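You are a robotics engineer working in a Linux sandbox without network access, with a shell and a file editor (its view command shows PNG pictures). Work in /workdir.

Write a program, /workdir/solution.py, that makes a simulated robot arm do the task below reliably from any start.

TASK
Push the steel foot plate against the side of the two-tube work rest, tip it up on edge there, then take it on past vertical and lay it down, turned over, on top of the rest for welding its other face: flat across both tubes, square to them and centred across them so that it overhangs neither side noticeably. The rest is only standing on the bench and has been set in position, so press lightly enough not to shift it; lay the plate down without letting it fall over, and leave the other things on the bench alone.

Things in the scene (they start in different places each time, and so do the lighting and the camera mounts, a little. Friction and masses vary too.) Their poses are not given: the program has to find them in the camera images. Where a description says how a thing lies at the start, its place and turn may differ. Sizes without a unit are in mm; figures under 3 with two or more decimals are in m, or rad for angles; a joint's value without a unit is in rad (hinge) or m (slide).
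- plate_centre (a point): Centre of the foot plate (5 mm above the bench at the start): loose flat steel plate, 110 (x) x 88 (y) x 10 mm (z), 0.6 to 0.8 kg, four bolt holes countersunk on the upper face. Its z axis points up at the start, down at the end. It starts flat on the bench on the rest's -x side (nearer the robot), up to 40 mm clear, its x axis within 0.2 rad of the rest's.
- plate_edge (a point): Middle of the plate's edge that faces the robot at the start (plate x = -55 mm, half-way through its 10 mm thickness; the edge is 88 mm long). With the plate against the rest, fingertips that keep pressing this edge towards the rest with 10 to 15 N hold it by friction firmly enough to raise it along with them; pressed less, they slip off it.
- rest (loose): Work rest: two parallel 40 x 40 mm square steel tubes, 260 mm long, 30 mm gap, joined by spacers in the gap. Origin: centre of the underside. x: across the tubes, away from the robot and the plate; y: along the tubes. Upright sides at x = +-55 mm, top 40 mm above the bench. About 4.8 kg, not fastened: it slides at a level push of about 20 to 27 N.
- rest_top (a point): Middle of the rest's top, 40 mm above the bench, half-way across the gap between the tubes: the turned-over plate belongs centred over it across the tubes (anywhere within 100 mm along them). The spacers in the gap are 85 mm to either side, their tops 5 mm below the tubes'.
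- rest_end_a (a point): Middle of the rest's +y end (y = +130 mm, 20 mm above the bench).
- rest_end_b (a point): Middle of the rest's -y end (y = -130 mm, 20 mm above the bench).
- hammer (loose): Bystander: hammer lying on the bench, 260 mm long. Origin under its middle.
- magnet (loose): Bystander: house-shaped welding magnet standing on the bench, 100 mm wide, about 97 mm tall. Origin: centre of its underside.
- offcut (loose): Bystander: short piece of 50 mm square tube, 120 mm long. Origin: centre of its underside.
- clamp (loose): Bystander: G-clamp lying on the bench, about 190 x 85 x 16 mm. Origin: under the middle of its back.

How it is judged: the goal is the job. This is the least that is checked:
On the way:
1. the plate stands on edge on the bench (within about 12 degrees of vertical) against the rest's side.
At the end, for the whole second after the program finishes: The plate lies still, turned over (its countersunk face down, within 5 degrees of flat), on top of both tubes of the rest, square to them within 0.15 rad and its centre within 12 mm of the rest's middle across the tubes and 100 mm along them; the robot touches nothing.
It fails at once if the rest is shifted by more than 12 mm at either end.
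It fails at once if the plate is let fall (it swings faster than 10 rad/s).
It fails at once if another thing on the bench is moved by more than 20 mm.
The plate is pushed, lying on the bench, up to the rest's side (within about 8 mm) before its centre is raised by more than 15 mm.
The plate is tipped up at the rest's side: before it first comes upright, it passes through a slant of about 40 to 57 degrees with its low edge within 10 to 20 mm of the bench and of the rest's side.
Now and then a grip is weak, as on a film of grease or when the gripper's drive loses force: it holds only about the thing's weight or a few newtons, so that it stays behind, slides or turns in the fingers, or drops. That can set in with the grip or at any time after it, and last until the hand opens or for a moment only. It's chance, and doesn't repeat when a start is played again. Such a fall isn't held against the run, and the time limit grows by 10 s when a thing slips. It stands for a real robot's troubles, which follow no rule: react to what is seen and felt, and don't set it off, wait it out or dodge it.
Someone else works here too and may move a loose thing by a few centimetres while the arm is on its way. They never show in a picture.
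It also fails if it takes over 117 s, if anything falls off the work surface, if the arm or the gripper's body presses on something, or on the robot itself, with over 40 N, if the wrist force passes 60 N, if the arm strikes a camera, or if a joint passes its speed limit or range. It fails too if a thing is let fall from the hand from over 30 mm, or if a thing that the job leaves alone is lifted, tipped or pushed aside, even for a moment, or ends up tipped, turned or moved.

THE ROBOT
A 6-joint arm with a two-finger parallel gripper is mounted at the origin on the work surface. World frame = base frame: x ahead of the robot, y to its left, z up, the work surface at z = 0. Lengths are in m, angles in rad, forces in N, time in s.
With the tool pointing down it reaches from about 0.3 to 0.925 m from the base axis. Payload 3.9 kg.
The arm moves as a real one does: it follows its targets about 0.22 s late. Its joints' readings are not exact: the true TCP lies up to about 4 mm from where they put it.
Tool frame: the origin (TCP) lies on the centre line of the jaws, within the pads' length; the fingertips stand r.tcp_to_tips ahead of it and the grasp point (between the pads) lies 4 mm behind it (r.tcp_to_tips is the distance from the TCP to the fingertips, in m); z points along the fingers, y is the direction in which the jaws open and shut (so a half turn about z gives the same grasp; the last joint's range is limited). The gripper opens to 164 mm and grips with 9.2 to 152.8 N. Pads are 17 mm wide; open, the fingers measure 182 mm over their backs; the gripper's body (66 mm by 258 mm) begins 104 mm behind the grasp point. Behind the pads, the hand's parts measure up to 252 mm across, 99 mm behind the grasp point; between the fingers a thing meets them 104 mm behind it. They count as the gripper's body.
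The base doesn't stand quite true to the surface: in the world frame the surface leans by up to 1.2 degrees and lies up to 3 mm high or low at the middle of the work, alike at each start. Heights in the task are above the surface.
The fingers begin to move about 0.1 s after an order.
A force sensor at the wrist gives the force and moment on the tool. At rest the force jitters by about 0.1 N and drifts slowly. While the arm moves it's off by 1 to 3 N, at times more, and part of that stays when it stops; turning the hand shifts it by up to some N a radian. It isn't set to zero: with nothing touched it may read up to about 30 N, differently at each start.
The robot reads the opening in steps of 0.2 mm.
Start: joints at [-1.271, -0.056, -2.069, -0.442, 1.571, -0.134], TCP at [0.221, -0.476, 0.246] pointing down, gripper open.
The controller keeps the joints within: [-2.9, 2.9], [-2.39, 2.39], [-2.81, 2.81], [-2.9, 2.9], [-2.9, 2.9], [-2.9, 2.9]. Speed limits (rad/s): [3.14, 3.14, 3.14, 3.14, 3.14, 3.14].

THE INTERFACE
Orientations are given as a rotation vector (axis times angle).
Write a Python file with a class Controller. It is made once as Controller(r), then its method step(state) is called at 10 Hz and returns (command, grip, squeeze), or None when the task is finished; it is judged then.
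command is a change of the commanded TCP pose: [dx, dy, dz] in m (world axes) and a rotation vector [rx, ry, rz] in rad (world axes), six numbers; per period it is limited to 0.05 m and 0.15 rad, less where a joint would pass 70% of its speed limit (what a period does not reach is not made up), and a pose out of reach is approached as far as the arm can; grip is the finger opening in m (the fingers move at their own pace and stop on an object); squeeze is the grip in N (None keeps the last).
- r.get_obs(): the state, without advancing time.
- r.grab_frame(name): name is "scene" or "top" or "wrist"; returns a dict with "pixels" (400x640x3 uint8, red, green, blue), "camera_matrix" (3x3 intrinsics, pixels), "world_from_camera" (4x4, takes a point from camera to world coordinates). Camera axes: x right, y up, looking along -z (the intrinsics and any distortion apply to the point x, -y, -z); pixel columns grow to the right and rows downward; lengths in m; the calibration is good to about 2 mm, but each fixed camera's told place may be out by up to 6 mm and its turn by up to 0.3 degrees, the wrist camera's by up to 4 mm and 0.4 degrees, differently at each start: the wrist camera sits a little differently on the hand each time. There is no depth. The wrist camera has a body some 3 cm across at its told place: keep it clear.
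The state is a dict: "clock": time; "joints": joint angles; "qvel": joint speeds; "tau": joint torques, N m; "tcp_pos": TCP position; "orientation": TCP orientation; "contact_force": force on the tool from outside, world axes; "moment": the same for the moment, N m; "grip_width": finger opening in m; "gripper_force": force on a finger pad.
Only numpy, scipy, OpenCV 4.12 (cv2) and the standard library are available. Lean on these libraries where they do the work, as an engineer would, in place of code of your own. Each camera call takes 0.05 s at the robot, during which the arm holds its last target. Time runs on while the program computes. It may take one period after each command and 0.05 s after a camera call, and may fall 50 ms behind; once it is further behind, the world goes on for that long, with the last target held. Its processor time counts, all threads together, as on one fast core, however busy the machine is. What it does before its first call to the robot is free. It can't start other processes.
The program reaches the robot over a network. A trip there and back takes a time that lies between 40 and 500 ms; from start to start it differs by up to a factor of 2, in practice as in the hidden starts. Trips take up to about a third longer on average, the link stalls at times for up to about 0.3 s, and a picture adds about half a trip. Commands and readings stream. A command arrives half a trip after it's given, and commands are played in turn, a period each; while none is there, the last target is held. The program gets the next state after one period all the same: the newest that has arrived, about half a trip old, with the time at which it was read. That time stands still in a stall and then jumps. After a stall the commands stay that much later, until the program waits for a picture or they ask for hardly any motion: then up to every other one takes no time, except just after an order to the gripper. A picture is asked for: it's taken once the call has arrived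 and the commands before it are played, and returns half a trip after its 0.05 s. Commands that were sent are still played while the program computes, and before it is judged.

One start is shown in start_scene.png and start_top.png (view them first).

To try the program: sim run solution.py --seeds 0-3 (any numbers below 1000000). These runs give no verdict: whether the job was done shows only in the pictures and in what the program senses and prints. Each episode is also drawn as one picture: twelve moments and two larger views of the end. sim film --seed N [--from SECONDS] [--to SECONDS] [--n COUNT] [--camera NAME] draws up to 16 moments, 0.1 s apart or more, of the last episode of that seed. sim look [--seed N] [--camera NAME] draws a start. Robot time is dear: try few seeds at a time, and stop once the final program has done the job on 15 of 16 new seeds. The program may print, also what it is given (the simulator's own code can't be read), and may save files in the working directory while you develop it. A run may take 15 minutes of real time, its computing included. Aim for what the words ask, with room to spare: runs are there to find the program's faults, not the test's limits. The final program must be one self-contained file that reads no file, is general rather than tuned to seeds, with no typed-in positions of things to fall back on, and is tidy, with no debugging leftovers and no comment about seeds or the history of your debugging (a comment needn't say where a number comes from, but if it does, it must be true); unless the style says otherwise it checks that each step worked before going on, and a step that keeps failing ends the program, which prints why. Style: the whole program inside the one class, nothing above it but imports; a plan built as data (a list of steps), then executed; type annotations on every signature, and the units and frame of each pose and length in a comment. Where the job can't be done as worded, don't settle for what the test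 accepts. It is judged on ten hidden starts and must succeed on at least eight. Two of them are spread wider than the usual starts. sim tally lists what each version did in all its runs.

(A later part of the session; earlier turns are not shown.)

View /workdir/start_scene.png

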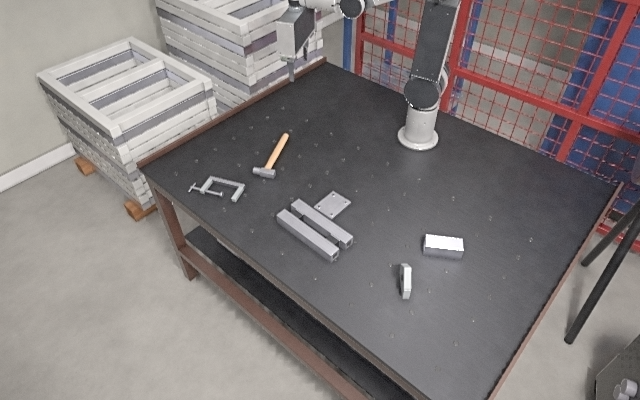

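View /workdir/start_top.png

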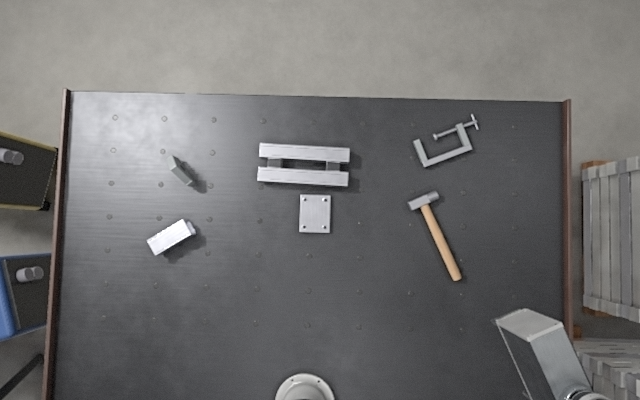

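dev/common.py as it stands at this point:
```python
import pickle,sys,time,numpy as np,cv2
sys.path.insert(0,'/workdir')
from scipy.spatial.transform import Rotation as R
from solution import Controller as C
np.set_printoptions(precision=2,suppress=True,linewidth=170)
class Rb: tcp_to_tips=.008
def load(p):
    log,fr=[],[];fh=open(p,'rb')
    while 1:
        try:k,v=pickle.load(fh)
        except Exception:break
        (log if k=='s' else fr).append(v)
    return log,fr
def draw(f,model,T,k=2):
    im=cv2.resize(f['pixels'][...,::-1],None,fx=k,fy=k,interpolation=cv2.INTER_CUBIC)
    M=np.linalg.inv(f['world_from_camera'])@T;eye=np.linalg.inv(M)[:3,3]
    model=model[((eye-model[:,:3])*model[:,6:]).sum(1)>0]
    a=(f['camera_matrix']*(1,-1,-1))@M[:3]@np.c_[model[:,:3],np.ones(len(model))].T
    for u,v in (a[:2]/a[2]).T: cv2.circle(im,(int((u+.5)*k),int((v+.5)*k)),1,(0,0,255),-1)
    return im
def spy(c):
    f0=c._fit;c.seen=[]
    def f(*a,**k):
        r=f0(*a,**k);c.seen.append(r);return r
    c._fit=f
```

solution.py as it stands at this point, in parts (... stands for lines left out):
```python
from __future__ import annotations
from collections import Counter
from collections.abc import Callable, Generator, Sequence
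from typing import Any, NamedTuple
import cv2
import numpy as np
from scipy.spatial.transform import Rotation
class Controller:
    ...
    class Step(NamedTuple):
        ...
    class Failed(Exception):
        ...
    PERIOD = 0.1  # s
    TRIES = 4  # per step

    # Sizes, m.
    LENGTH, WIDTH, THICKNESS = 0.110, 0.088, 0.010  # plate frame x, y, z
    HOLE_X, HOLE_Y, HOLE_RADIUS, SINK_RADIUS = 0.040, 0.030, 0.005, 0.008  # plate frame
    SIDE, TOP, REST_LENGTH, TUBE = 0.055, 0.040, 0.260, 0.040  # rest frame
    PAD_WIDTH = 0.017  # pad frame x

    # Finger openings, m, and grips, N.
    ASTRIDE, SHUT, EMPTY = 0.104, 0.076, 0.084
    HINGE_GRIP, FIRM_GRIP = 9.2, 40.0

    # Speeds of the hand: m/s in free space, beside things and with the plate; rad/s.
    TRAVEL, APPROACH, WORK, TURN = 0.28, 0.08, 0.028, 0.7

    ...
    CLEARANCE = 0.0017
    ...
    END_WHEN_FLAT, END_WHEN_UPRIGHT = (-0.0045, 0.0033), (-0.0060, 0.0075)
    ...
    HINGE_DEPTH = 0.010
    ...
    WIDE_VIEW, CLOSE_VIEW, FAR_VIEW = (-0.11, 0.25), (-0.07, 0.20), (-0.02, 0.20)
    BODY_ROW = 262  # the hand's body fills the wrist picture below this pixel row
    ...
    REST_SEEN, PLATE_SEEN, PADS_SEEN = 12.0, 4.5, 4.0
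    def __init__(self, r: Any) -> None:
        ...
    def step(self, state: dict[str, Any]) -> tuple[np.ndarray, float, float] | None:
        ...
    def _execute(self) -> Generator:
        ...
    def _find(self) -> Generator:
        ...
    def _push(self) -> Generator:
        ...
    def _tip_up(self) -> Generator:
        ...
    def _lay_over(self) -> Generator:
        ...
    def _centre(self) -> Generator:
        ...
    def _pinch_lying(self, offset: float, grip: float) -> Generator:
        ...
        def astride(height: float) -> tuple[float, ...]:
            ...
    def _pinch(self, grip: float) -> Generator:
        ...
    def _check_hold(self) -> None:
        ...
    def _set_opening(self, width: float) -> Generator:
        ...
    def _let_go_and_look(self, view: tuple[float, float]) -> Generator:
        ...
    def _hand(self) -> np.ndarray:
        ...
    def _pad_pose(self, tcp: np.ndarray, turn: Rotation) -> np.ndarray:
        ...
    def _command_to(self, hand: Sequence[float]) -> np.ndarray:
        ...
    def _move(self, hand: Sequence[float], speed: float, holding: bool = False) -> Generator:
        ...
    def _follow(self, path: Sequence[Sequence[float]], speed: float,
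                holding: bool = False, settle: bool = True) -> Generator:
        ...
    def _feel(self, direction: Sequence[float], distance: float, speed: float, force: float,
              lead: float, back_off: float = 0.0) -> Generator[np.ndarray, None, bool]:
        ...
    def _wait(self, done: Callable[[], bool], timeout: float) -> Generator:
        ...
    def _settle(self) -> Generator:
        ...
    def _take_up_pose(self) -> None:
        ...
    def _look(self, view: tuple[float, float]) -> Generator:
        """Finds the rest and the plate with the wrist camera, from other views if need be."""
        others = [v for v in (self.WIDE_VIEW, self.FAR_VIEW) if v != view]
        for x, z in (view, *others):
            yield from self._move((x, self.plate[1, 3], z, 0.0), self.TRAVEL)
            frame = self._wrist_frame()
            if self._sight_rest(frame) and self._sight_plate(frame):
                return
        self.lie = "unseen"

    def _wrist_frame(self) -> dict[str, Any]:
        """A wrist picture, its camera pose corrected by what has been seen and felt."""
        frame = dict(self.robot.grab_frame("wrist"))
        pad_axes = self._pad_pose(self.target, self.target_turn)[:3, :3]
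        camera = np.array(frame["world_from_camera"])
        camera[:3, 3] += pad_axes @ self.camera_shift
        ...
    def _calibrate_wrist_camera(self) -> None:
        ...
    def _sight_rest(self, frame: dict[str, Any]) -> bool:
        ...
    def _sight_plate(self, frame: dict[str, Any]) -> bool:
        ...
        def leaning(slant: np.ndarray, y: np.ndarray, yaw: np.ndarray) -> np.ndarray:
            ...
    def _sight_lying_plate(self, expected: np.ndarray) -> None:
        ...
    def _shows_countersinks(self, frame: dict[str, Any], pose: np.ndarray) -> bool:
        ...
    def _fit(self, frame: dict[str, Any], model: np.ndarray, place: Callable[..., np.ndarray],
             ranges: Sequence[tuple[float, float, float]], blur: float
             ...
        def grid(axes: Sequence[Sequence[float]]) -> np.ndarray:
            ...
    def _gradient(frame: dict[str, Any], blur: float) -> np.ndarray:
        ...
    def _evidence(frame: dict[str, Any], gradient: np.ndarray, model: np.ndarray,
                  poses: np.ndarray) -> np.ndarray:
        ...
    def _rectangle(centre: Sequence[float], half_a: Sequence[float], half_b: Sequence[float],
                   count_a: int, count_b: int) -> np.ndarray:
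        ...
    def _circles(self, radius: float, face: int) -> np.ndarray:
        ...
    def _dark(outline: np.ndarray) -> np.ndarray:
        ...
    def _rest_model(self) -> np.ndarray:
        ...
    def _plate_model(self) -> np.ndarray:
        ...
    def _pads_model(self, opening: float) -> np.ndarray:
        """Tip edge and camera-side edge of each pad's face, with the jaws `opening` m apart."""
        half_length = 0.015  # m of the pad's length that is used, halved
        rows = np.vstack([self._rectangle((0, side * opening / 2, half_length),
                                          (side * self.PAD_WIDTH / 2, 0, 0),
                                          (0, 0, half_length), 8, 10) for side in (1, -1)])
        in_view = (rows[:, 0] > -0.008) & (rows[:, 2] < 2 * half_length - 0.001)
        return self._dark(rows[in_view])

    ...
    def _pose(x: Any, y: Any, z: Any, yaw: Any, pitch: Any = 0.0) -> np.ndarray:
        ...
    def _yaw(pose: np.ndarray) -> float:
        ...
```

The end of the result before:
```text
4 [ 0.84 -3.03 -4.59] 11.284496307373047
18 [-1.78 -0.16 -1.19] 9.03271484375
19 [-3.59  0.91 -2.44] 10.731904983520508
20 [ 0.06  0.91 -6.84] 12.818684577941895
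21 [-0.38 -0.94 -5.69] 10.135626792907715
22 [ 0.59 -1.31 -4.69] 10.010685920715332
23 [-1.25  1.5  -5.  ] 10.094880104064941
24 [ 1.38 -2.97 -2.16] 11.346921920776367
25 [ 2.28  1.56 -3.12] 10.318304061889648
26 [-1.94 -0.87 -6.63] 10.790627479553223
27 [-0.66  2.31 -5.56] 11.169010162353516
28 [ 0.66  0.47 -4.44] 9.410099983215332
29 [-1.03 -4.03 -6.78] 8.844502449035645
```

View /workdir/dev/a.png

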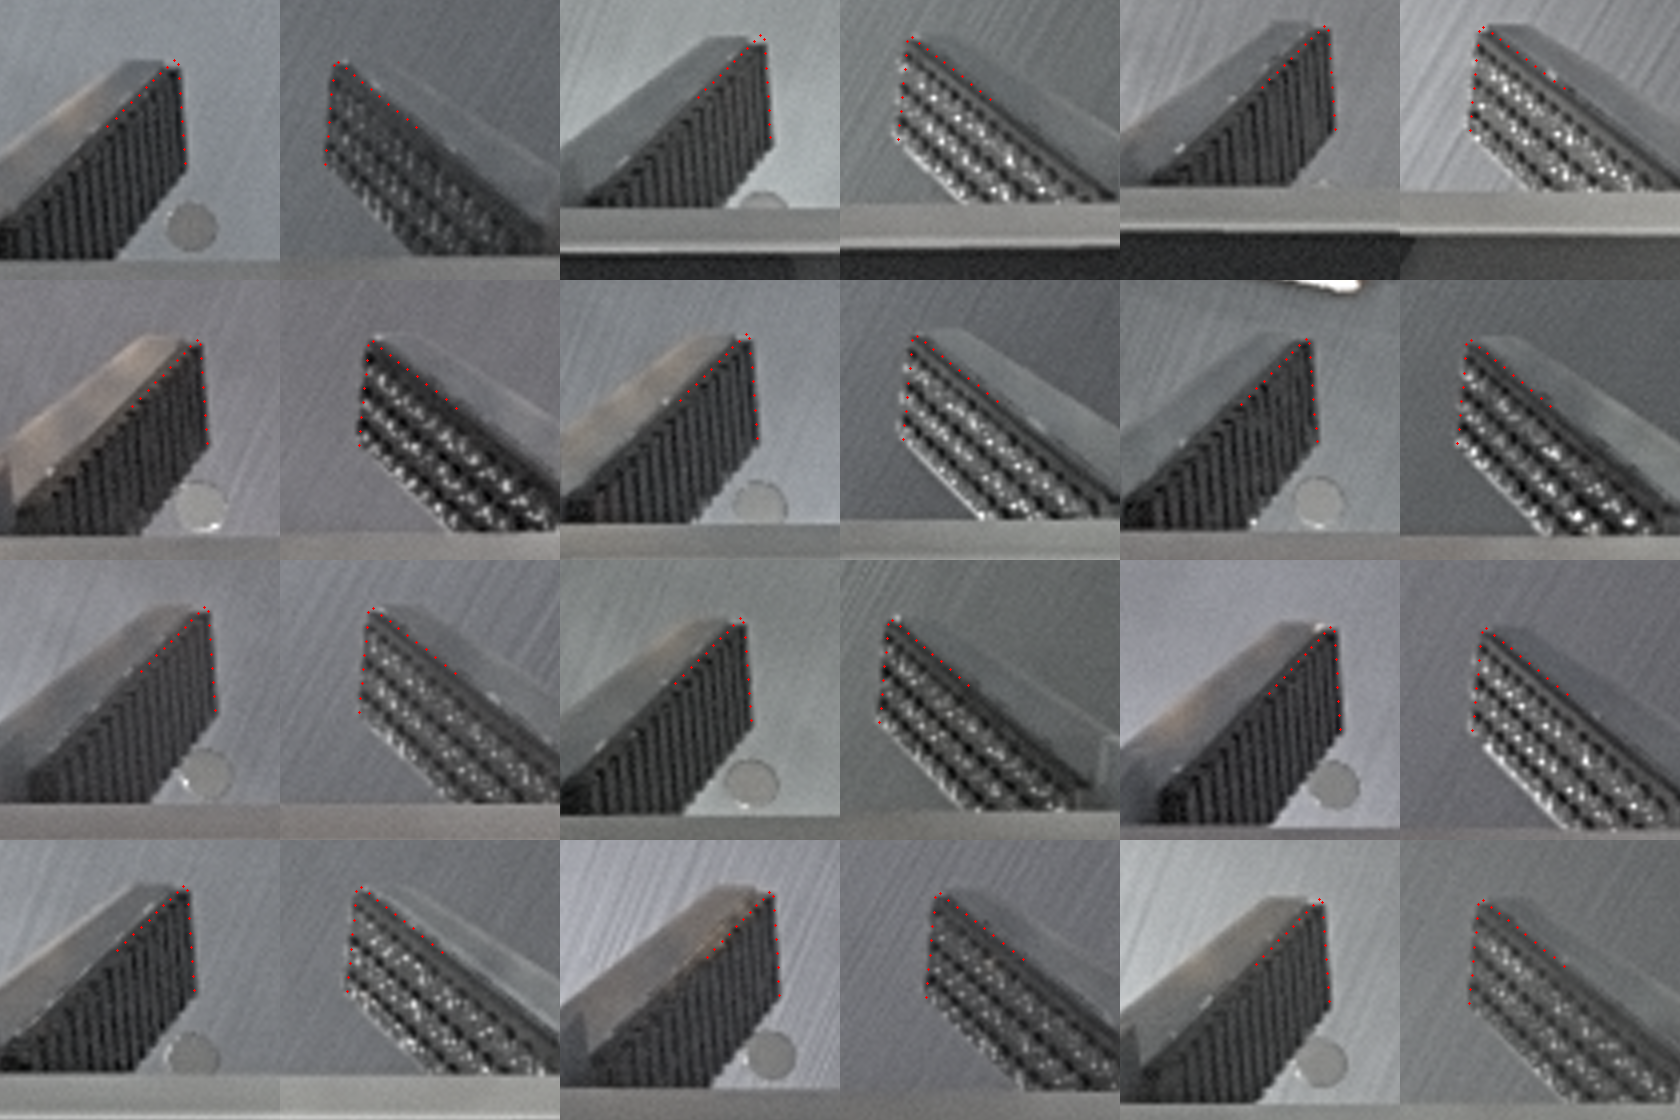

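```bash
cd /workdir && python3 - <<'E'
s=open('solution.py').read()
s=s.replace('''    PAD_WIDTH = 0.017  # pad frame x
''','''    PAD_WIDTH = 0.017  # pad frame x
    PAD_RELIEF = 0.0014  # how far a pad's dark outline lies behind its face, pad frame y
''')
s=s.replace("(0, side * opening / 2, half_length),","(0, side * (opening / 2 + self.PAD_RELIEF), half_length),")
open('solution.py','w').write(s)
E
cat > dev/wrap.py <<'E'


import pickle, time as _t, os
_Base = Controller
class _R:
    def __init__(s, r, c): s.r=r; s.c=c; s.tcp_to_tips=r.tcp_to_tips
    def grab_frame(s, n):
        f=s.r.grab_frame(n); s.c.dump('f',(n,f,s.c.state,s.c.where())); return f
class Controller(_Base):
    def __init__(s, r):
        super().__init__(_R(r,s)); s.out=None; s.fn='/workdir/dev/logs/%d.pkl'%(_t.time()*1000); print('log',s.fn); s.out=open(s.fn,'wb')
    def dump(s,k,v): pickle.dump((k,v),s.out); s.out.flush()
    def where(s):
        import sys
        n=[];g=s.commands
        if g.gi_running:
            f=sys._getframe()
            while f: n.insert(0,f.f_code.co_name); f=f.f_back
            n=n[n.index('_execute'):]
        else:
            while g is not None and hasattr(g,'gi_code'): n.append(g.gi_code.co_name); g=g.gi_yieldfrom
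        return '/'.join(x.strip('_') for x in n[1:] if x not in('where','grab_frame','_wrist_frame'))
    def _fit(s,*a,**k):
        p,e=super()._fit(*a,**k); s.ev=getattr(s,'ev',[])+[round(e,1)]; return p,e
    def note(s,t):
        np.set_printoptions(precision=1,suppress=True)
        print('      [%s %.1f] %s plate %s yaw %.3f slant %.0f rest %s %.3f cam %s ev %s'%(t,s.state['clock'],s.lie,s.plate[:3,3]*1e3,s._yaw(s.plate),np.degrees(np.arcsin(min(1,s.plate[2,0]))),s.rest[:3,3]*1e3,s._yaw(s.rest),s.camera_shift*1e3,s.ev)); s.ev=[]
    def _sight_plate(s,f):
        r=super()._sight_plate(f); s.dump('f',('fit',f,dict(s.state,rest=s.rest.copy(),plate=s.plate.copy(),lie=s.lie),s.where()))
        s.ev.append('ring %.1f'%s._evidence(f,s._gradient(f,.6),s._circles(.008,1),(s.rest@s.plate)[None])[0]); s.note('look'); return r
    def _sight_lying_plate(s,e):
        try: super()._sight_lying_plate(e)
        finally: s.note('near')
    def step(s, st):
        r=super().step(st)
        s.dump('s',dict(st,cmd=s.target.copy(),tag=s.where(),F=None if s.rest is None else s.rest.copy()))
        return r
E
mkdir -p dev/logs; cat > dev/go.sh <<'E'
cd /workdir; cat solution.py dev/wrap.py $2 > dev/logged.py; sim run dev/logged.py --seeds $1
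E
cat > dev/trace.py <<'E'
from common import *
import glob
p=sys.argv[1] if len(sys.argv)>1 and sys.argv[1]!='-' else sorted(glob.glob('/workdir/dev/logs/*.pkl'))[-1]
log,fr=load(p);F=log[-1]['F'];A=F[:3,:3].T
f0=np.mean([l['contact_force'] for l in log if l['tag'].startswith('push/pinch_lying/feel')][:8],0)
a,b,k=(float(x) for x in sys.argv[2:5]) if len(sys.argv)>2 else (0,999,4)
last=''
for i,l in enumerate(log):
    if a<=l['clock']<=b and(i%k==0 or l['tag']!=last): print('%6.2f'%l['clock'],l['tag'][:34].ljust(34),(1e3*(A@(l['tcp_pos']-F[:3,3]))-[0,0,8]).round(1),(1e3*A@(l['cmd']-l['tcp_pos'])).round(1),(A@(l['contact_force']-f0)).round(1),round(l['grip_width']*1e3,1),round(l['gripper_force'],1))
    last=l['tag']
E
bash dev/go.sh 7; python3 dev/trace.py
```

```text
seed 7: ran (64.57 s, 1.57 s of it while the program computed)
  peaks (forces smoothed over 0.04 s; joint_speed as a share of its limit): {'wrist_N': 28.28, 'joint_speed': 0.3}
  printed:
    log /workdir/dev/logs/1799226196936.pkl
          [look 4.2] flat plate [-141.1   37.6    5. ] yaw 0.127 slant 0 rest [633.9  74.1  -2.8] -0.361 cam [ 0.9 -0.8 -1.9] ev [10.1, 30.9, 29.3, 34.4, 6.1, 3.8, 4.3, 'ring 3.1']
      4.2 s  done: find the rest and the plate
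          [near 6.8] flat plate [-139.7   39.4    5. ] yaw 0.128 slant 0 rest [633.9  74.1  -2.8] -0.361 cam [ 0.9 -0.8 -1.9] ev [34.1]
          [near 12.6] flat plate [-139.6   39.9    5. ] yaw 0.126 slant 0 rest [634.2  74.   -1.9] -0.361 cam [ 1.2 -0.8 -1. ] ev [33.2]
          [near 20.7] flat plate [-109.1   47.2    5. ] yaw -0.002 slant 0 rest [634.2  74.   -1.9] -0.361 cam [ 1.2 -0.8 -1. ] ev [29.4]
     20.7 s  done: push the plate to the rest
          [look 30.0] on edge plate [-59.4  46.4  55.2] yaw -0.006 slant 88 rest [634.7  74.5  -0.8] -0.359 cam [ 1.2 -0.8 -1. ] ev [27.2, -2.1, 1.1, 9.0, 9.5, 'ring 0.0']
     30.0 s  done: tip it up on edge
          [look 47.4] on top plate [12.1 45.5 45. ] yaw 0.004 slant 0 rest [634.9  74.6  -0.7] -0.361 cam [ 1.2 -0.8 -1. ] ev [22.8, -1.6, 28.4, -2.5, 3.3, 'ring -4.5']
     47.4 s  done: lay it over
          [look 62.5] centred plate [-0.  44.9 45. ] yaw 0.007 slant 0 rest [634.4  74.5  -1. ] -0.362 cam [ 0.9 -0.8 -1.8] ev [24.7, -1.7, 30.0, -2.4, 3.9, 'ring -4.5']
     62.5 s  done: centre it
    Finished: the plate is -0.0 mm off centre and +0.007 rad off square.
seed 7 drawn, picture: /workdir/pics/film_4_7.png
1 run
  0.00 find/look/move/follow              [-192.2 -661.4  238.9] [1.1 9.2 0.2] [ 0.4  0.1 -0.1] 164.0 0.0
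  1.10 find/look/move/follow              [-191.2 -654.9  239.3] [ 12.9 103.7   1.6] [ 0.4 -1.1 -0.6] 164.0 0.0
  1.50 find/look/move/follow              [-180.3 -576.7  241.5] [ 15.8 135.6   1.4] [0.6 3.1 0.4] 164.0 0.0
  1.89 find/look/move/follow              [-170.8 -502.5  242.7] [ 20.2 171.6   2.3] [ 1.  -0.  -1.1] 164.0 0.0
  2.30 find/look/move/follow              [-156.5 -392.1  244.6] [ 19.7 171.4   2.3] [ 0.3  0.2 -0.7] 164.0 0.0
  2.70 find/look/move/follow              [-144.2 -282.   245.5] [ 21.2 171.5   3.4] [1.  0.8 1.1] 164.0 0.0
  3.09 find/look/move/follow              [-130.8 -174.8  247.8] [ 20.5 165.3   3. ] [ 1.  -0.1 -1.1] 164.0 0.0
  3.29 find/look/move/follow/settle/wait  [-123.9 -120.   249. ] [ 14.8 119.6   2. ] [ 0.4 -1.2 -0.1] 164.0 0.0
  3.50 find/look/move/follow/settle/wait  [-116.8  -62.9  250.2] [ 7.7 62.6  0.8] [-0.2  1.   0. ] 164.0 0.0
  3.90 find/look/move/follow/settle/wait  [-109.8   -4.3  251.3] [ 0.7  3.9 -0.3] [-0.4  0.7  0.4] 164.0 0.0
  4.18 push/pinch_lying/move/follow       [-109.    -1.1  251.6] [-3.4  1.3 -8.1] [-0.  -0.1  0.1] 164.0 0.0
  5.08 push/pinch_lying/move/follow       [-108.8   -0.7  251.6] [-10.4   3.5 -24.2] [-0.1  0.2 -0.1] 164.0 0.0
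  5.48 push/pinch_lying/move/follow       [-114.2    2.2  237.2] [ -46.4   16.4 -106.5] [ 0.5 -0.1  0.9] 138.2 0.0
  5.88 push/pinch_lying/move/follow       [-149.5   16.7  151.3] [-42.1  13.8 -93.1] [0.2 0.2 0.8] 104.1 0.0
  5.98 push/pinch_lying/move/follow/settl [-159.7   20.7  127.2] [-31.9   9.7 -69. ] [-0.2 -0.9  0.6] 103.9 0.0
  6.28 push/pinch_lying/move/follow/settl [-185.4   29.2   70. ] [ -6.2   1.2 -11.8] [-1.4 -0.2 -0.9] 103.9 0.0
  6.67 push/pinch_lying/move/follow/settl [-191.    30.9   58.9] [-0.6 -0.5 -0.7] [0.5 0.3 0.6] 103.9 0.0
  6.78 push/pinch_lying/move/follow       [-191.2   30.9   58.6] [ 0.1  0.1 -2.6] [0.3 0.2 0.5] 103.9 0.0
  7.38 push/pinch_lying/move/follow       [-191.4   30.9   58.2] [  0.7   0.5 -22.9] [0.2 0.6 0.7] 103.9 0.0
  7.81 push/pinch_lying/move/follow       [-191.1   31.3   40.3] [  0.8   0.7 -33.5] [0.2 0.6 0.4] 103.9 0.0
  8.01 push/pinch_lying/move/follow/settl [-190.8   31.7   25.2] [  0.6   0.5 -21. ] [-0.3 -0.5  0.4] 103.9 0.0
  8.21 push/pinch_lying/move/follow/settl [-190.7   31.9   11.5] [ 0.5  0.2 -7.3] [-0.3  0.  -0.7] 103.9 0.0
  8.61 push/pinch_lying/move/follow/settl [-190.4   32.2    4.2] [ 0.3 -0.   0. ] [ 0.2 -0.3  0. ] 103.9 0.0
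  8.70 push/pinch_lying/feel              [-190.4   32.2    4. ] [ 0.   0.  -0.2] [ 0.1 -0.1  0.2] 103.9 0.0
  9.01 push/pinch_lying/feel              [-190.5   32.2    3.9] [ 0.   0.  -0.6] [0.2 0.  0. ] 103.9 0.0
  9.40 push/pinch_lying/feel              [-190.5   32.1    3.2] [ 0.1  0.  -0.8] [-0.1 -0.1 -0.1] 103.9 0.0
  9.79 push/pinch_lying/feel              [-190.5   32.1    2.5] [ 0.1  0.  -0.8] [-0.1  0.1 -0.1] 103.9 0.0
 10.21 push/pinch_lying/feel              [-190.5   32.2    1.6] [ 0.1  0.  -0.8] [-0.5  0.1  0. ] 103.9 0.0
 10.61 push/pinch_lying/feel              [-190.5   32.1    0.8] [ 0.1  0.  -0.8] [-0.2  0.5  0.3] 103.9 0.0
 11.00 push/pinch_lying/feel              [-190.5   32.2    0. ] [ 0.1  0.  -0.8] [-0.   0.8 -0.3] 103.9 0.0
 11.37 push/pinch_lying/feel              [-190.5   32.2   -0.7] [ 0.1  0.  -0.9] [ 0.   0.2 -0.1] 103.9 0.0
 11.79 push/pinch_lying/settle/wait       [-190.4   32.2   -0.9] [-0.   0.   1.7] [-6.8 -3.  14.6] 103.9 7.4
 12.21 push/pinch_lying/settle/wait       [-190.5   32.1   -0.9] [0.1 0.1 1.7] [1.5 0.7 1.6] 103.9 0.5
 12.60 push/pinch_lying/move/follow       [-191.    31.9    0.1] [0.3 0.2 0.2] [ 0.3  0.3 -0.3] 103.9 0.0
 13.26 push/pinch_lying/move/follow/settl [-190.6   32.2    0.5] [0.8 0.6 0.2] [0.1 0.5 0.1] 103.9 0.0
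 13.36 push/pinch_lying/move/follow/settl [-190.5   32.3    0.6] [0.7 0.5 0.2] [-0.2  0.6 -0.1] 103.9 0.0
 13.75 push/pinch_lying/move/follow/settl [-189.4   33.     1.2] [-0.4 -0.2 -0.4] [-0.1  0.5 -0.1] 103.9 0.0
 13.86 push/pinch_lying/pinch/wait        [-189.3   33.     1.2] [0. 0. 0.] [-0.   0.2  0. ] 103.9 0.0
 14.16 push/pinch_lying/pinch/wait        [-189.3   33.     1.2] [-0. -0. -0.] [-0.2  0.2  0. ] 103.4 0.0
 14.56 push/pinch_lying/pinch/wait        [-189.3   32.9    1.2] [-0.   0.1  0. ] [ 0.1 -0.1  0.1] 87.8 9.2
 14.65 push/move/follow                   [-189.3   32.9    1.2] [-0.   0.1  0.4] [ 0.  -0.2  0.5] 87.8 9.2
 14.96 push/move/follow/settle/wait       [-189.3   32.9    1.2] [-0.   0.1  1.5] [ 1.6  0.1 -2.1] 87.8 9.2
 15.35 push/move/follow/settle/wait       [-189.4   32.9    2.4] [0.1 0.1 0.3] [ 1.5 -0.3 -3.8] 87.8 9.2
 15.56 push/move/follow                   [-189.4   32.9    2.6] [0.7 0.4 0. ] [ 1.  -0.4 -3.6] 87.8 9.2
 15.74 push/move/follow                   [-189.4   32.9    2.6] [ 4.5  2.4 -0. ] [ 0.5 -0.6 -3.8] 87.8 9.2
 16.16 push/move/follow                   [-186.8   34.6    3.2] [11.   5.5 -0.6] [-1.8  0.  -3.3] 87.8 9.2
 16.55 push/move/follow                   [-178.8   38.9    2.8] [11.9  6.  -0.2] [-1.3  0.8 -3.8] 87.8 9.2
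 16.86 push/move/follow/settle/wait       [-171.8   42.4    2.7] [ 7.2  3.6 -0.1] [-1.2 -0.2 -3.6] 87.8 9.2
 16.96 push/move/follow/settle/wait       [-169.5   43.6    2.7] [ 4.9  2.5 -0.1] [-1.4 -0.1 -3.2] 87.8 9.2
 17.36 push/move/follow/settle/wait       [-164.8   46.     2.7] [ 0.2  0.  -0.1] [-1.5  0.1 -3.4] 87.8 9.2
 17.46 push/feel                          [-164.6   46.1    2.7] [0.3 0.  0. ] [-1.4  0.1 -3.6] 87.8 9.2
 17.76 push/feel                          [-164.5   46.2    2.7] [ 1.1 -0.  -0. ] [-1.5  0.3 -3.4] 87.8 9.2
 18.16 push/feel                          [-163.7   46.2    2.7] [ 1.4 -0.1 -0. ] [-1.7  0.3 -3.3] 87.8 9.2
 18.55 push/feel                          [-162.5   46.1    2.7] [ 1.4 -0.   0. ] [-1.6 -0.2 -3.4] 87.8 9.2
 18.96 push/feel                          [-161.3   46.1    2.7] [ 1.4 -0.  -0. ] [-1.5 -0.  -3.5] 87.8 9.2
 19.36 push/feel                          [-160.1   46.1    2.7] [ 1.4 -0.   0. ] [-1.1  0.3 -3.4] 87.8 9.2
 19.76 push/feel                          [-159.    46.1    2.6] [1.6 0.  0.1] [-2.9  0.2 -3.7] 87.8 9.2
 20.15 push/settle/wait                   [-159.   46.    2.] [-0.   0.1  0.7] [-8.2 -0.4 -3.1] 87.8 9.2
 20.56 push/settle/wait                   [-158.9   45.9    1.8] [-0.1  0.2  0.9] [-8.  -0.6 -3.2] 87.8 9.2
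 20.74 tip_up/follow                      [-158.9   45.9    1.9] [-0.  -0.   0.9] [-7.2 -0.3 -3.3] 87.8 9.2
 21.29 tip_up/follow                      [-158.9   45.9    1.9] [-0.  -0.   5.6] [-7.1  0.  -3.1] 87.8 9.2
 21.70 tip_up/follow                      [-158.8   45.8    5.4] [ 0.8  0.1 13.2] [-3.3  0.1 -3.9] 87.8 9.2
 22.10 tip_up/follow                      [-157.9   45.8   16.7] [ 2.1  0.1 12.8] [-0.1 -0.2 -4. ] 87.8 9.2
 22.50 tip_up/follow                      [-156.4   46.4   27.9] [ 3.9 -0.4 12.3] [ 1.1 -0.2 -4. ] 87.8 9.2
 22.90 tip_up/follow                      [-153.3   46.2   38.6] [ 5.4 -0.2 11.9] [ 0.8  0.6 -3.9] 87.8 9.2
 23.30 tip_up/follow                      [-149.    46.1   48.8] [ 6.9 -0.2 11.2] [ 0.8 -0.1 -5. ] 87.8 9.2
 23.70 tip_up/follow                      [-143.5   46.2   58.6] [ 8.2 -0.2 10.3] [ 0.9  0.2 -4.6] 87.8 9.2
 24.10 tip_up/follow                      [-136.9   46.2   67.6] [ 9.5 -0.2  9.2] [ 0.7 -0.2 -4.9] 87.8 9.2
 24.50 tip_up/follow                      [-129.3   46.2   75.8] [10.6 -0.2  8. ] [ 0.6 -0.2 -4.7] 87.8 9.2
 24.88 tip_up/follow                      [-121.3   46.2   82.6] [12.2 -0.2  7.1] [ 0.2 -0.  -4. ] 87.8 9.2
 25.30 tip_up/follow                      [-111.4   46.3   89.2] [12.4 -0.3  5.2] [-0.1 -0.  -3.6] 87.8 9.2
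 25.70 tip_up/follow                      [-101.3   46.3   94.6] [12.9 -0.3  3.4] [ 0.  -0.1 -3.1] 87.7 9.2
 26.09 tip_up/follow                      [-91.1  46.3  98.2] [13.5 -0.3  2.2] [-0.8 -0.5 -1.4] 87.7 9.2
 26.50 tip_up/follow                      [-80.   46.3 100.8] [13.6 -0.3  0.9] [-0.3 -0.3 -1.3] 87.7 9.2
 26.89 tip_up/follow                      [-69.2  46.3 102.2] [14.  -0.2 -0.5] [-0.3 -0.2 -1.2] 87.7 9.2
 27.19 tip_up/follow/settle/wait          [-60.9  46.3 102.6] [ 8.5 -0.2 -1. ] [-0.5 -0.6 -2.3] 87.7 9.2
 27.30 tip_up/follow/settle/wait          [-57.9  46.3 102.5] [ 5.5 -0.2 -1. ] [ 0.3 -0.7 -2.3] 87.7 9.2
 27.70 tip_up/follow/settle/wait          [-52.6  46.3 102.5] [ 0.2 -0.3 -0.9] [-2.2 -1.4  0.9] 87.7 9.2
 27.80 tip_up/let_go_and_look/set_opening [-52.4  46.3 102.5] [0. 0. 0.] [-1.9 -1.3  0.8] 87.7 9.2
 28.10 tip_up/let_go_and_look/set_opening [-52.3  46.3 102.5] [-0.1 -0.   0. ] [-2.3 -1.6  2. ] 87.7 9.2
 28.29 tip_up/let_go_and_look/follow      [-52.2  46.4 102.5] [-0.2 -0.   6.1] [-0.1  0.  -0. ] 101.9 0.0
 28.50 tip_up/let_go_and_look/follow      [-52.2  46.4 102.5] [-0.2 -0.  30.5] [ 0.2 -0.1  0.1] 103.9 0.0
 28.70 tip_up/let_go_and_look/look/move/f [-52.7  46.  102.9] [-1.6  0.3 42.8] [-0.3 -0.2 -2. ] 103.9 0.0
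 28.90 tip_up/let_go_and_look/look/move/f [-52.3  46.2 117.8] [-11.9   0.3  61.3] [-0.   0.1 -0.3] 103.9 0.0
 29.20 tip_up/let_go_and_look/look/move/f [-54.2  45.7 144.4] [-15.9   0.9  54.7] [-0.2  0.8 -1.5] 103.9 0.0
 29.30 tip_up/let_go_and_look/look/move/f [-57.5  45.7 156.9] [-12.6   0.9  42.2] [-0.1  0.4 -0.7] 103.9 0.0
 29.70 tip_up/let_go_and_look/look/move/f [-68.9  46.2 196.5] [-1.2  0.3  2.6] [-0.6  0.2  0.1] 103.9 0.0
 30.00 lay_over/move/follow               [-70.   46.4 198.6] [ 1.4 -0.  -8.1] [-0.  0.  0.] 103.9 0.0
 30.82 lay_over/move/follow               [-70.   46.5 199. ] [  4.2  -0.2 -24.8] [-0.2  0.2  0.1] 103.9 0.0
 31.22 lay_over/move/follow/settle/wait   [-66.4  47.7 182.6] [  8.8  -1.5 -57.3] [-1.   0.2  1.2] 103.9 0.0
 31.61 lay_over/move/follow/settle/wait   [-58.6  47.1 131. ] [ 1.1 -0.8 -5.7] [ 0.1 -0.3 -0.7] 103.9 0.0
 32.02 lay_over/move/follow               [-57.5  46.5 126.1] [ 0.  -0.  -2.4] [-0.2  0.1  0.4] 103.9 0.0
 32.42 lay_over/move/follow               [-57.4  46.5 124.5] [ -0.1  -0.2 -27.1] [0.2 0.3 0.8] 103.9 0.0
 32.71 lay_over/move/follow/settle/wait   [-57.6  46.4 110.8] [  0.1  -0.1 -20.5] [-0.3  0.4  0.2] 103.9 0.0
 32.81 lay_over/move/follow/settle/wait   [-57.6  46.3 104.1] [  0.1  -0.  -13.8] [ 0.2 -0.  -0.8] 103.9 0.0
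 33.22 lay_over/move/follow/settle/wait   [-57.6  46.2  90.6] [ 0.1  0.1 -0.3] [-0.1  0.2  0. ] 103.9 0.0
 33.42 lay_over/pinch/wait                [-57.5  46.1  90.1] [0. 0. 0.] [0.4 0.7 0.1] 103.9 0.0
 33.62 lay_over/pinch/wait                [-57.6  46.1  90. ] [0.  0.  0.1] [0.4 0.  0.3] 103.9 0.0
 34.01 lay_over/pinch/wait                [-57.6  46.1  89.9] [ 0.  -0.   0.2] [ 0.4  1.5 -0.1] 87.8 9.2
 34.22 lay_over/follow                    [-57.6  46.2  89.9] [0.  0.1 0.4] [ 0.3  1.3 -0.1] 87.8 9.2
 34.41 lay_over/follow                    [-57.6  46.1  89.9] [4.6 0.1 0.4] [ 0.4  1.4 -0.2] 87.8 9.2
 34.82 lay_over/follow                    [-55.4  46.2  89.8] [13.5  0.1 -0.9] [-1.2  1.9  1.4] 87.8 9.2
 35.22 lay_over/follow                    [-44.7  46.2  89. ] [13.4  0.1 -3.5] [-2.4 -0.   2.5] 87.8 9.2
 35.62 lay_over/follow                    [-34.2  46.1  85.7] [12.7  0.3 -5.5] [-1.9  0.2 -1.9] 87.8 9.2
 36.02 lay_over/follow                    [-24.1  46.   81.1] [11.3  0.3 -7.8] [-2.6 -0.3 -3.6] 87.8 9.2
 36.41 lay_over/follow                    [-14.9  46.3  75. ] [  9.3   0.1 -10.3] [-2.3  0.3 -2.4] 87.8 9.2
 36.81 lay_over/follow                    [-7.2 46.3 67. ] [10.6  0.1 -6.3] [-1.9  0.1 -0.8] 87.8 9.2
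 37.21 lay_over/follow                    [ 0.  46.4 60.3] [14.5  0.   0.4] [-4.4 -0.  -3.5] 87.8 9.2
 37.60 lay_over/follow                    [11.4 46.5 60.6] [14.3 -0.1  0.2] [-4.   0.1 -3.4] 87.7 9.2
 38.02 lay_over/follow                    [23.  46.5 60.6] [13.8  0.   0.1] [-3.3  0.2 -2.9] 87.7 9.2
 38.41 lay_over/follow                    [34.  46.4 60.6] [14.   0.1  0.2] [-3.2  0.2 -3.2] 87.7 9.2
 38.82 lay_over/follow                    [45.3 46.4 60.6] [13.8  0.1  0.2] [-2.3  0.3 -3.2] 87.7 9.2
 39.21 lay_over/follow                    [56.5 46.4 60.8] [13.1  0.1 -0.7] [-1.5  0.2 -3. ] 87.7 9.2
 39.62 lay_over/follow                    [67.3 46.5 60.2] [  2.3   0.1 -11.3] [-1.6  0.1 -2.8] 87.7 9.2
 39.92 lay_over/follow/settle/wait        [69.9 46.5 54.4] [-0.2  0.1 -8.2] [ 0. -1. -2.] 87.7 9.2
 40.01 lay_over/follow/settle/wait        [70.5 46.6 52.3] [-0.8 -0.  -6.2] [ 0.9 -1.1 -1.9] 87.7 9.2
 40.42 lay_over/follow/settle/wait        [70.  46.3 46.4] [-0.3  0.3 -0.3] [ 2.1  0.1 -2.5] 87.7 9.2
 40.50 lay_over/feel                      [69.9 46.3 46.2] [ 0.   0.  -0.6] [ 1.8 -0.1 -2.3] 87.7 9.2
 40.82 lay_over/feel                      [69.8 46.3 46. ] [ 0.1 -0.  -2.1] [ 2.4  0.2 -2.3] 87.7 9.2
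 41.22 lay_over/feel                      [69.7 46.4 44.1] [ 0.2 -0.1 -2.7] [ 2.  -0.3 -2.2] 87.7 9.2
 41.60 lay_over/feel                      [69.7 46.4 41.8] [ 0.2 -0.  -2.8] [ 1.4  0.1 -2.3] 87.7 9.2
 42.02 lay_over/feel                      [69.6 46.5 39.3] [ 0.3 -0.2 -2.7] [ 1.5 -0.3 -3.1] 87.7 9.2
 42.41 lay_over/feel                      [69.6 46.6 37. ] [ 0.3 -0.2 -2.7] [ 1.3 -0.3 -2.8] 87.7 9.2
 42.81 lay_over/feel                      [69.6 46.6 34.6] [ 0.3 -0.2 -2.7] [ 1.6  0.  -2.9] 87.7 9.2
 43.21 lay_over/feel                      [69.6 46.6 32.2] [ 0.3 -0.2 -2.7] [ 1.4  0.2 -2.5] 87.7 9.2
 43.62 lay_over/feel                      [69.6 46.5 29.8] [ 0.3 -0.2 -2.7] [ 1.  -0.  -3.3] 87.7 9.2
 44.01 lay_over/feel                      [69.6 46.6 28.4] [ 0.3 -0.2 -3.7] [ 1.4  0.1 -3. ] 87.7 9.2
 44.32 lay_over/let_go_and_look/set_openi [70.  46.7 27.5] [-0.1 -0.4  0.2] [-6.4 -5.1 10.8] 87.7 9.2
 44.42 lay_over/let_go_and_look/set_openi [70.3 46.7 27.2] [-0.4 -0.4  0.5] [-6.1 -5.1 12.2] 87.7 9.2
 44.82 lay_over/let_go_and_look/set_openi [70.5 46.7 26.4] [-0.6 -0.4  1.4] [-0.6  0.9 -0.4] 89.3 0.0
 44.92 lay_over/let_go_and_look/follow    [69.6 46.6 26.1] [ 0.3 -0.3  9.2] [-0.3  0.1 -0.5] 100.5 0.0
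 45.22 lay_over/let_go_and_look/follow    [69.4 46.6 27.1] [ 0.5 -0.3 68.1] [-0.1 -0.2 -0.5] 103.9 0.0
 45.61 lay_over/let_go_and_look/look/move [68.8 46.3 41.8] [ -6.6  -0.  101.7] [ 0.5 -0.8 -2. ] 103.9 0.0
 46.02 lay_over/let_go_and_look/look/move [ 70.2  46.9 118.9] [-93.5  -0.7  61.3] [-0.1  1.1  2.6] 103.9 0.0
 46.42 lay_over/let_go_and_look/look/move [ 35.9  46.7 154.7] [-105.7   -0.4   45.4] [0.9 0.2 0.6] 103.9 0.0
 46.82 lay_over/let_go_and_look/look/move [-47.1  47.3 191.8] [-22.8  -1.    8.3] [-1.4  0.9  0.1] 103.9 0.0
 47.22 lay_over/let_go_and_look/look/move [-69.3  46.4 199.6] [-0.6 -0.2  0.6] [-0.1  0.1 -0.1] 103.9 0.0
 47.42 centre/pinch_lying/move/follow     [-69.9  46.4 199.7] [ 5.2 -0.  -7.2] [ 0.2  0.2 -0. ] 103.9 0.0
 48.19 centre/pinch_lying/move/follow     [-70.1  46.5 199.9] [ 31.5  -0.3 -43.3] [ 0.1  0.3 -0.2] 103.9 0.0
 48.59 centre/pinch_lying/move/follow     [-49.1  46.9 169.3] [ 67.8  -1.1 -91.8] [-0.6 -0.4  1.3] 103.9 0.0
 48.78 centre/pinch_lying/move/follow/set [-21.7  46.8 131.6] [ 45.6  -1.  -61.3] [0.2 0.  0.3] 103.9 0.0
 48.99 centre/pinch_lying/move/follow/set [ 6.3 46.2 91.6] [ 17.5  -0.4 -21.2] [ 1.3 -0.5 -1. ] 103.9 0.0
 49.39 centre/pinch_lying/move/follow/set [22.8 46.  71.3] [ 1.  -0.2 -0.9] [ 0.4  0.3 -0.3] 103.9 0.0
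 49.59 centre/pinch_lying/move/follow     [23.5 46.  70.8] [ 0. -0. -2.] [-0.   0.3  0.1] 103.9 0.0
 49.78 centre/pinch_lying/move/follow     [23.6 45.9 70.6] [  0.  -0. -12.] [ 0.4  0.2 -0.2] 103.9 0.0
 50.19 centre/pinch_lying/move/follow/set [24.6 46.1 63. ] [ -0.7  -0.3 -16.7] [ 0.2 -0.7  0.5] 103.9 0.0
 50.59 centre/pinch_lying/move/follow/set [24.  45.7 47.3] [-0.2  0.1 -1. ] [-0.3  0.3 -0.2] 103.9 0.0
 50.88 centre/pinch_lying/feel            [24.1 45.7 46.2] [ 0.   0.  -0.2] [-0.3  0.  -0.2] 103.9 0.0
 50.98 centre/pinch_lying/feel            [24.1 45.7 46.1] [ 0.   0.  -0.3] [-0.4  0.1 -0.2] 103.9 0.0
 51.39 centre/pinch_lying/feel            [24.1 45.7 45.8] [ 0.   0.1 -0.8] [-0.3  0.2  0.1] 103.9 0.0
 51.78 centre/pinch_lying/feel            [24.  45.7 45. ] [ 0.1  0.1 -0.8] [-0.1  0.3  0.1] 103.9 0.0
 52.18 centre/pinch_lying/feel            [24.  45.7 44.2] [ 0.   0.1 -0.8] [-0.   0.1 -0.2] 103.9 0.0
 52.58 centre/pinch_lying/feel            [24.  45.7 43.4] [ 0.   0.1 -0.8] [-0.1 -0.2  0.3] 103.9 0.0
 52.99 centre/pinch_lying/feel            [24.  45.7 42.6] [ 0.1  0.1 -0.8] [-0.1 -0.1 -0.1] 103.9 0.0
 53.38 centre/pinch_lying/feel            [24.  45.7 41.8] [ 0.1  0.1 -0.8] [-0.6  0.3  0. ] 103.9 0.0
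 53.77 centre/pinch_lying/feel            [24.  45.7 41. ] [ 0.1  0.1 -0.8] [-0.4 -0.1  0.3] 103.9 0.0
 54.17 centre/pinch_lying/feel            [24.  45.7 40.3] [ 0.1  0.1 -0.8] [-0.4 -0.1  0.2] 103.9 0.0
 54.59 centre/pinch_lying/feel            [24.1 45.7 39.5] [0.  0.  1.7] [-3.2 -1.1  4.4] 103.9 2.1
 54.69 centre/pinch_lying/settle/wait     [24.1 45.7 39.5] [-0.   0.   1.7] [-6.2 -1.7  8.1] 103.9 4.1
 54.99 centre/pinch_lying/settle/wait     [24.1 45.7 39.5] [0.  0.  1.7] [-3.6 -0.9  5.6] 103.9 2.9
 55.39 centre/pinch_lying/pinch/wait      [23.4 45.4 40.2] [0. 0. 0.] [-0.4  0.3 -0.1] 103.9 0.0
 55.79 centre/pinch_lying/pinch/wait      [24.  45.6 41. ] [-0.5 -0.2 -0.7] [ 0.3  0.1 -0.4] 100.8 0.0
 56.18 centre/pinch_lying/pinch/wait      [24.  45.7 41. ] [-0.5 -0.3 -0.8] [ 0.   0.9 -0.3] 87.5 40.0
 56.29 centre/move/follow                 [24.  45.7 41. ] [-0.5 -0.3 -0.1] [-0.   0.9 -0.6] 87.5 40.0
 56.59 centre/move/follow                 [24.  45.7 41. ] [-0.5 -0.3  3.2] [-0.1  1.  -0.2] 87.5 40.0
 56.69 centre/move/follow/settle/wait     [24.  45.7 41. ] [-0.5 -0.3  3.2] [ 0.9  1.  -4. ] 87.5 40.0
 56.99 centre/move/follow/settle/wait     [23.9 45.7 43.4] [-0.5 -0.3  0.8] [ 0.5  0.4 -6.6] 87.5 40.0
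 57.29 centre/move/follow                 [23.7 45.6 44.7] [-1.4 -0.  -0.1] [ 0.2  0.4 -6. ] 87.5 40.0
 57.39 centre/move/follow                 [23.7 45.6 44.7] [-4.1 -0.1 -0.2] [ 0.2  0.6 -6.2] 87.5 40.0
 57.79 centre/move/follow/settle/wait     [23.6 45.5 45.6] [-12.3  -0.2  -1.4] [ 0.8  0.8 -5.1] 87.5 40.0
 58.19 centre/move/follow/settle/wait     [13.3 45.3 44.8] [-2.   0.  -0.6] [ 0.3  0.2 -4.7] 87.5 40.0
 58.38 centre/feel                        [12.  45.4 44.7] [ 0.   0.  -0.3] [ 0.7  0.3 -4.5] 87.5 40.0
 58.58 centre/feel                        [11.7 45.4 44.6] [ 0.3 -0.  -0.8] [ 0.8  0.3 -4.5] 87.5 40.0
 58.98 centre/feel                        [11.7 45.4 44.6] [ 0.3 -0.  -2. ] [-0.3 -0.4 -4.9] 87.5 40.0
 59.39 centre/feel                        [11.8 45.5 43.2] [ 0.2 -0.1 -1.9] [ 0.6 -0.  -4.7] 87.5 40.0
 59.79 centre/feel                        [11.7 45.4 42. ] [ 0.3 -0.   0. ] [-3.4 -2.   2.3] 87.3 40.0
 59.89 centre/let_go_and_look/set_opening [11.8 45.5 41.9] [ 0.2 -0.1  0. ] [-4.9 -2.8  5.3] 87.3 40.0
 60.19 centre/let_go_and_look/set_opening [12.3 45.5 41.7] [-0.3 -0.1  0.2] [-3.6 -3.4  6.3] 87.5 40.0
 60.39 centre/let_go_and_look/follow      [11.9 45.3 41.4] [0.1 0.1 8.7] [0.1 0.  0.1] 101.4 0.0
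 60.52 centre/let_go_and_look/follow      [11.7 45.2 41.3] [ 0.3  0.2 49.4] [ 0.2  0.  -0.2] 103.8 0.0
 60.98 centre/let_go_and_look/look/move/f [10.8 45.1 53.2] [-5.7  0.3 91.3] [ 0.2 -0.4 -2.2] 103.9 0.0
 61.38 centre/let_go_and_look/look/move/f [ 12.2  45.7 124.1] [-75.3  -0.1  70.4] [ 0.1 -0.6  1. ] 103.9 0.0
 61.59 centre/let_go_and_look/look/move/f [  2.3  45.7 145.2] [-72.2  -0.1  54.3] [ 1.6  0.5 -1.1] 103.9 0.0
 61.79 centre/let_go_and_look/look/move/f [-27.9  46.1 169.8] [-42.   -0.5  29.7] [-0.2 -1.  -1.3] 103.9 0.0
 62.19 centre/let_go_and_look/look/move/f [-67.8  45.9 198.3] [-2.1 -0.3  1.2] [0.1 0.  0.1] 103.9 0.0
 62.49                                    [-70.1  45.6 199.2] [0. 0. 0.] [ 0.5 -0.4 -0.7] 103.9 0.0
```

View /workdir/pics/film_4_7.png

```bash
cd /workdir; sim film --seed 7 --from 33.5 --to 45.5 --n 16 --camera wrist; sim film --seed 7 --from 20.5 --to 29 --n 12 --camera wrist
```

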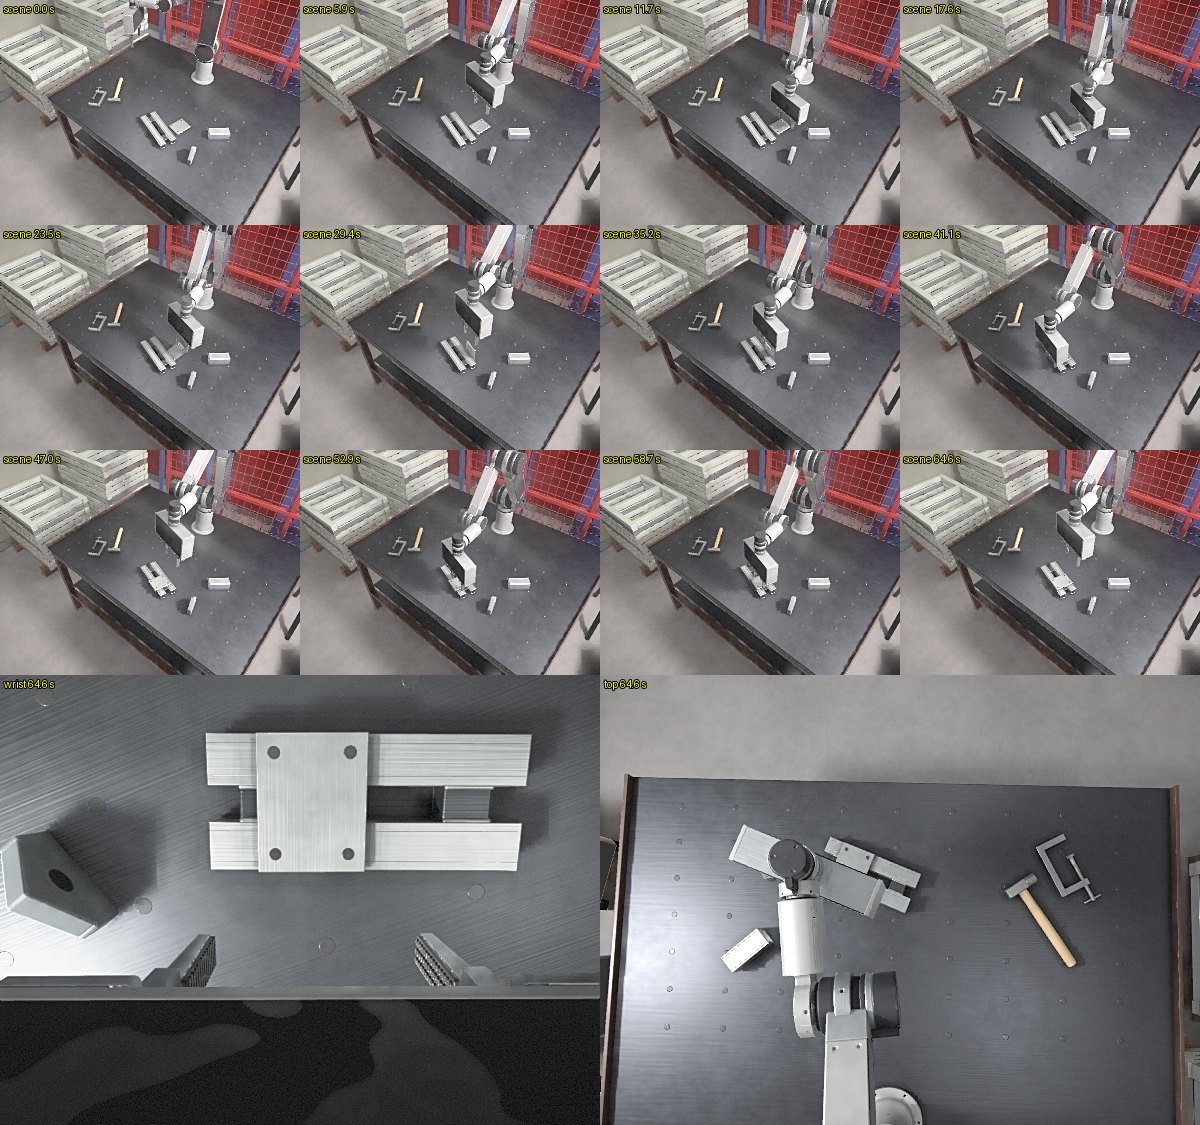

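```text
picture: /workdir/pics/part_1_7.png
picture: /workdir/pics/part_2_7.png
```

View /workdir/pics/part_1_7.png

View /workdir/pics/part_2_7.png

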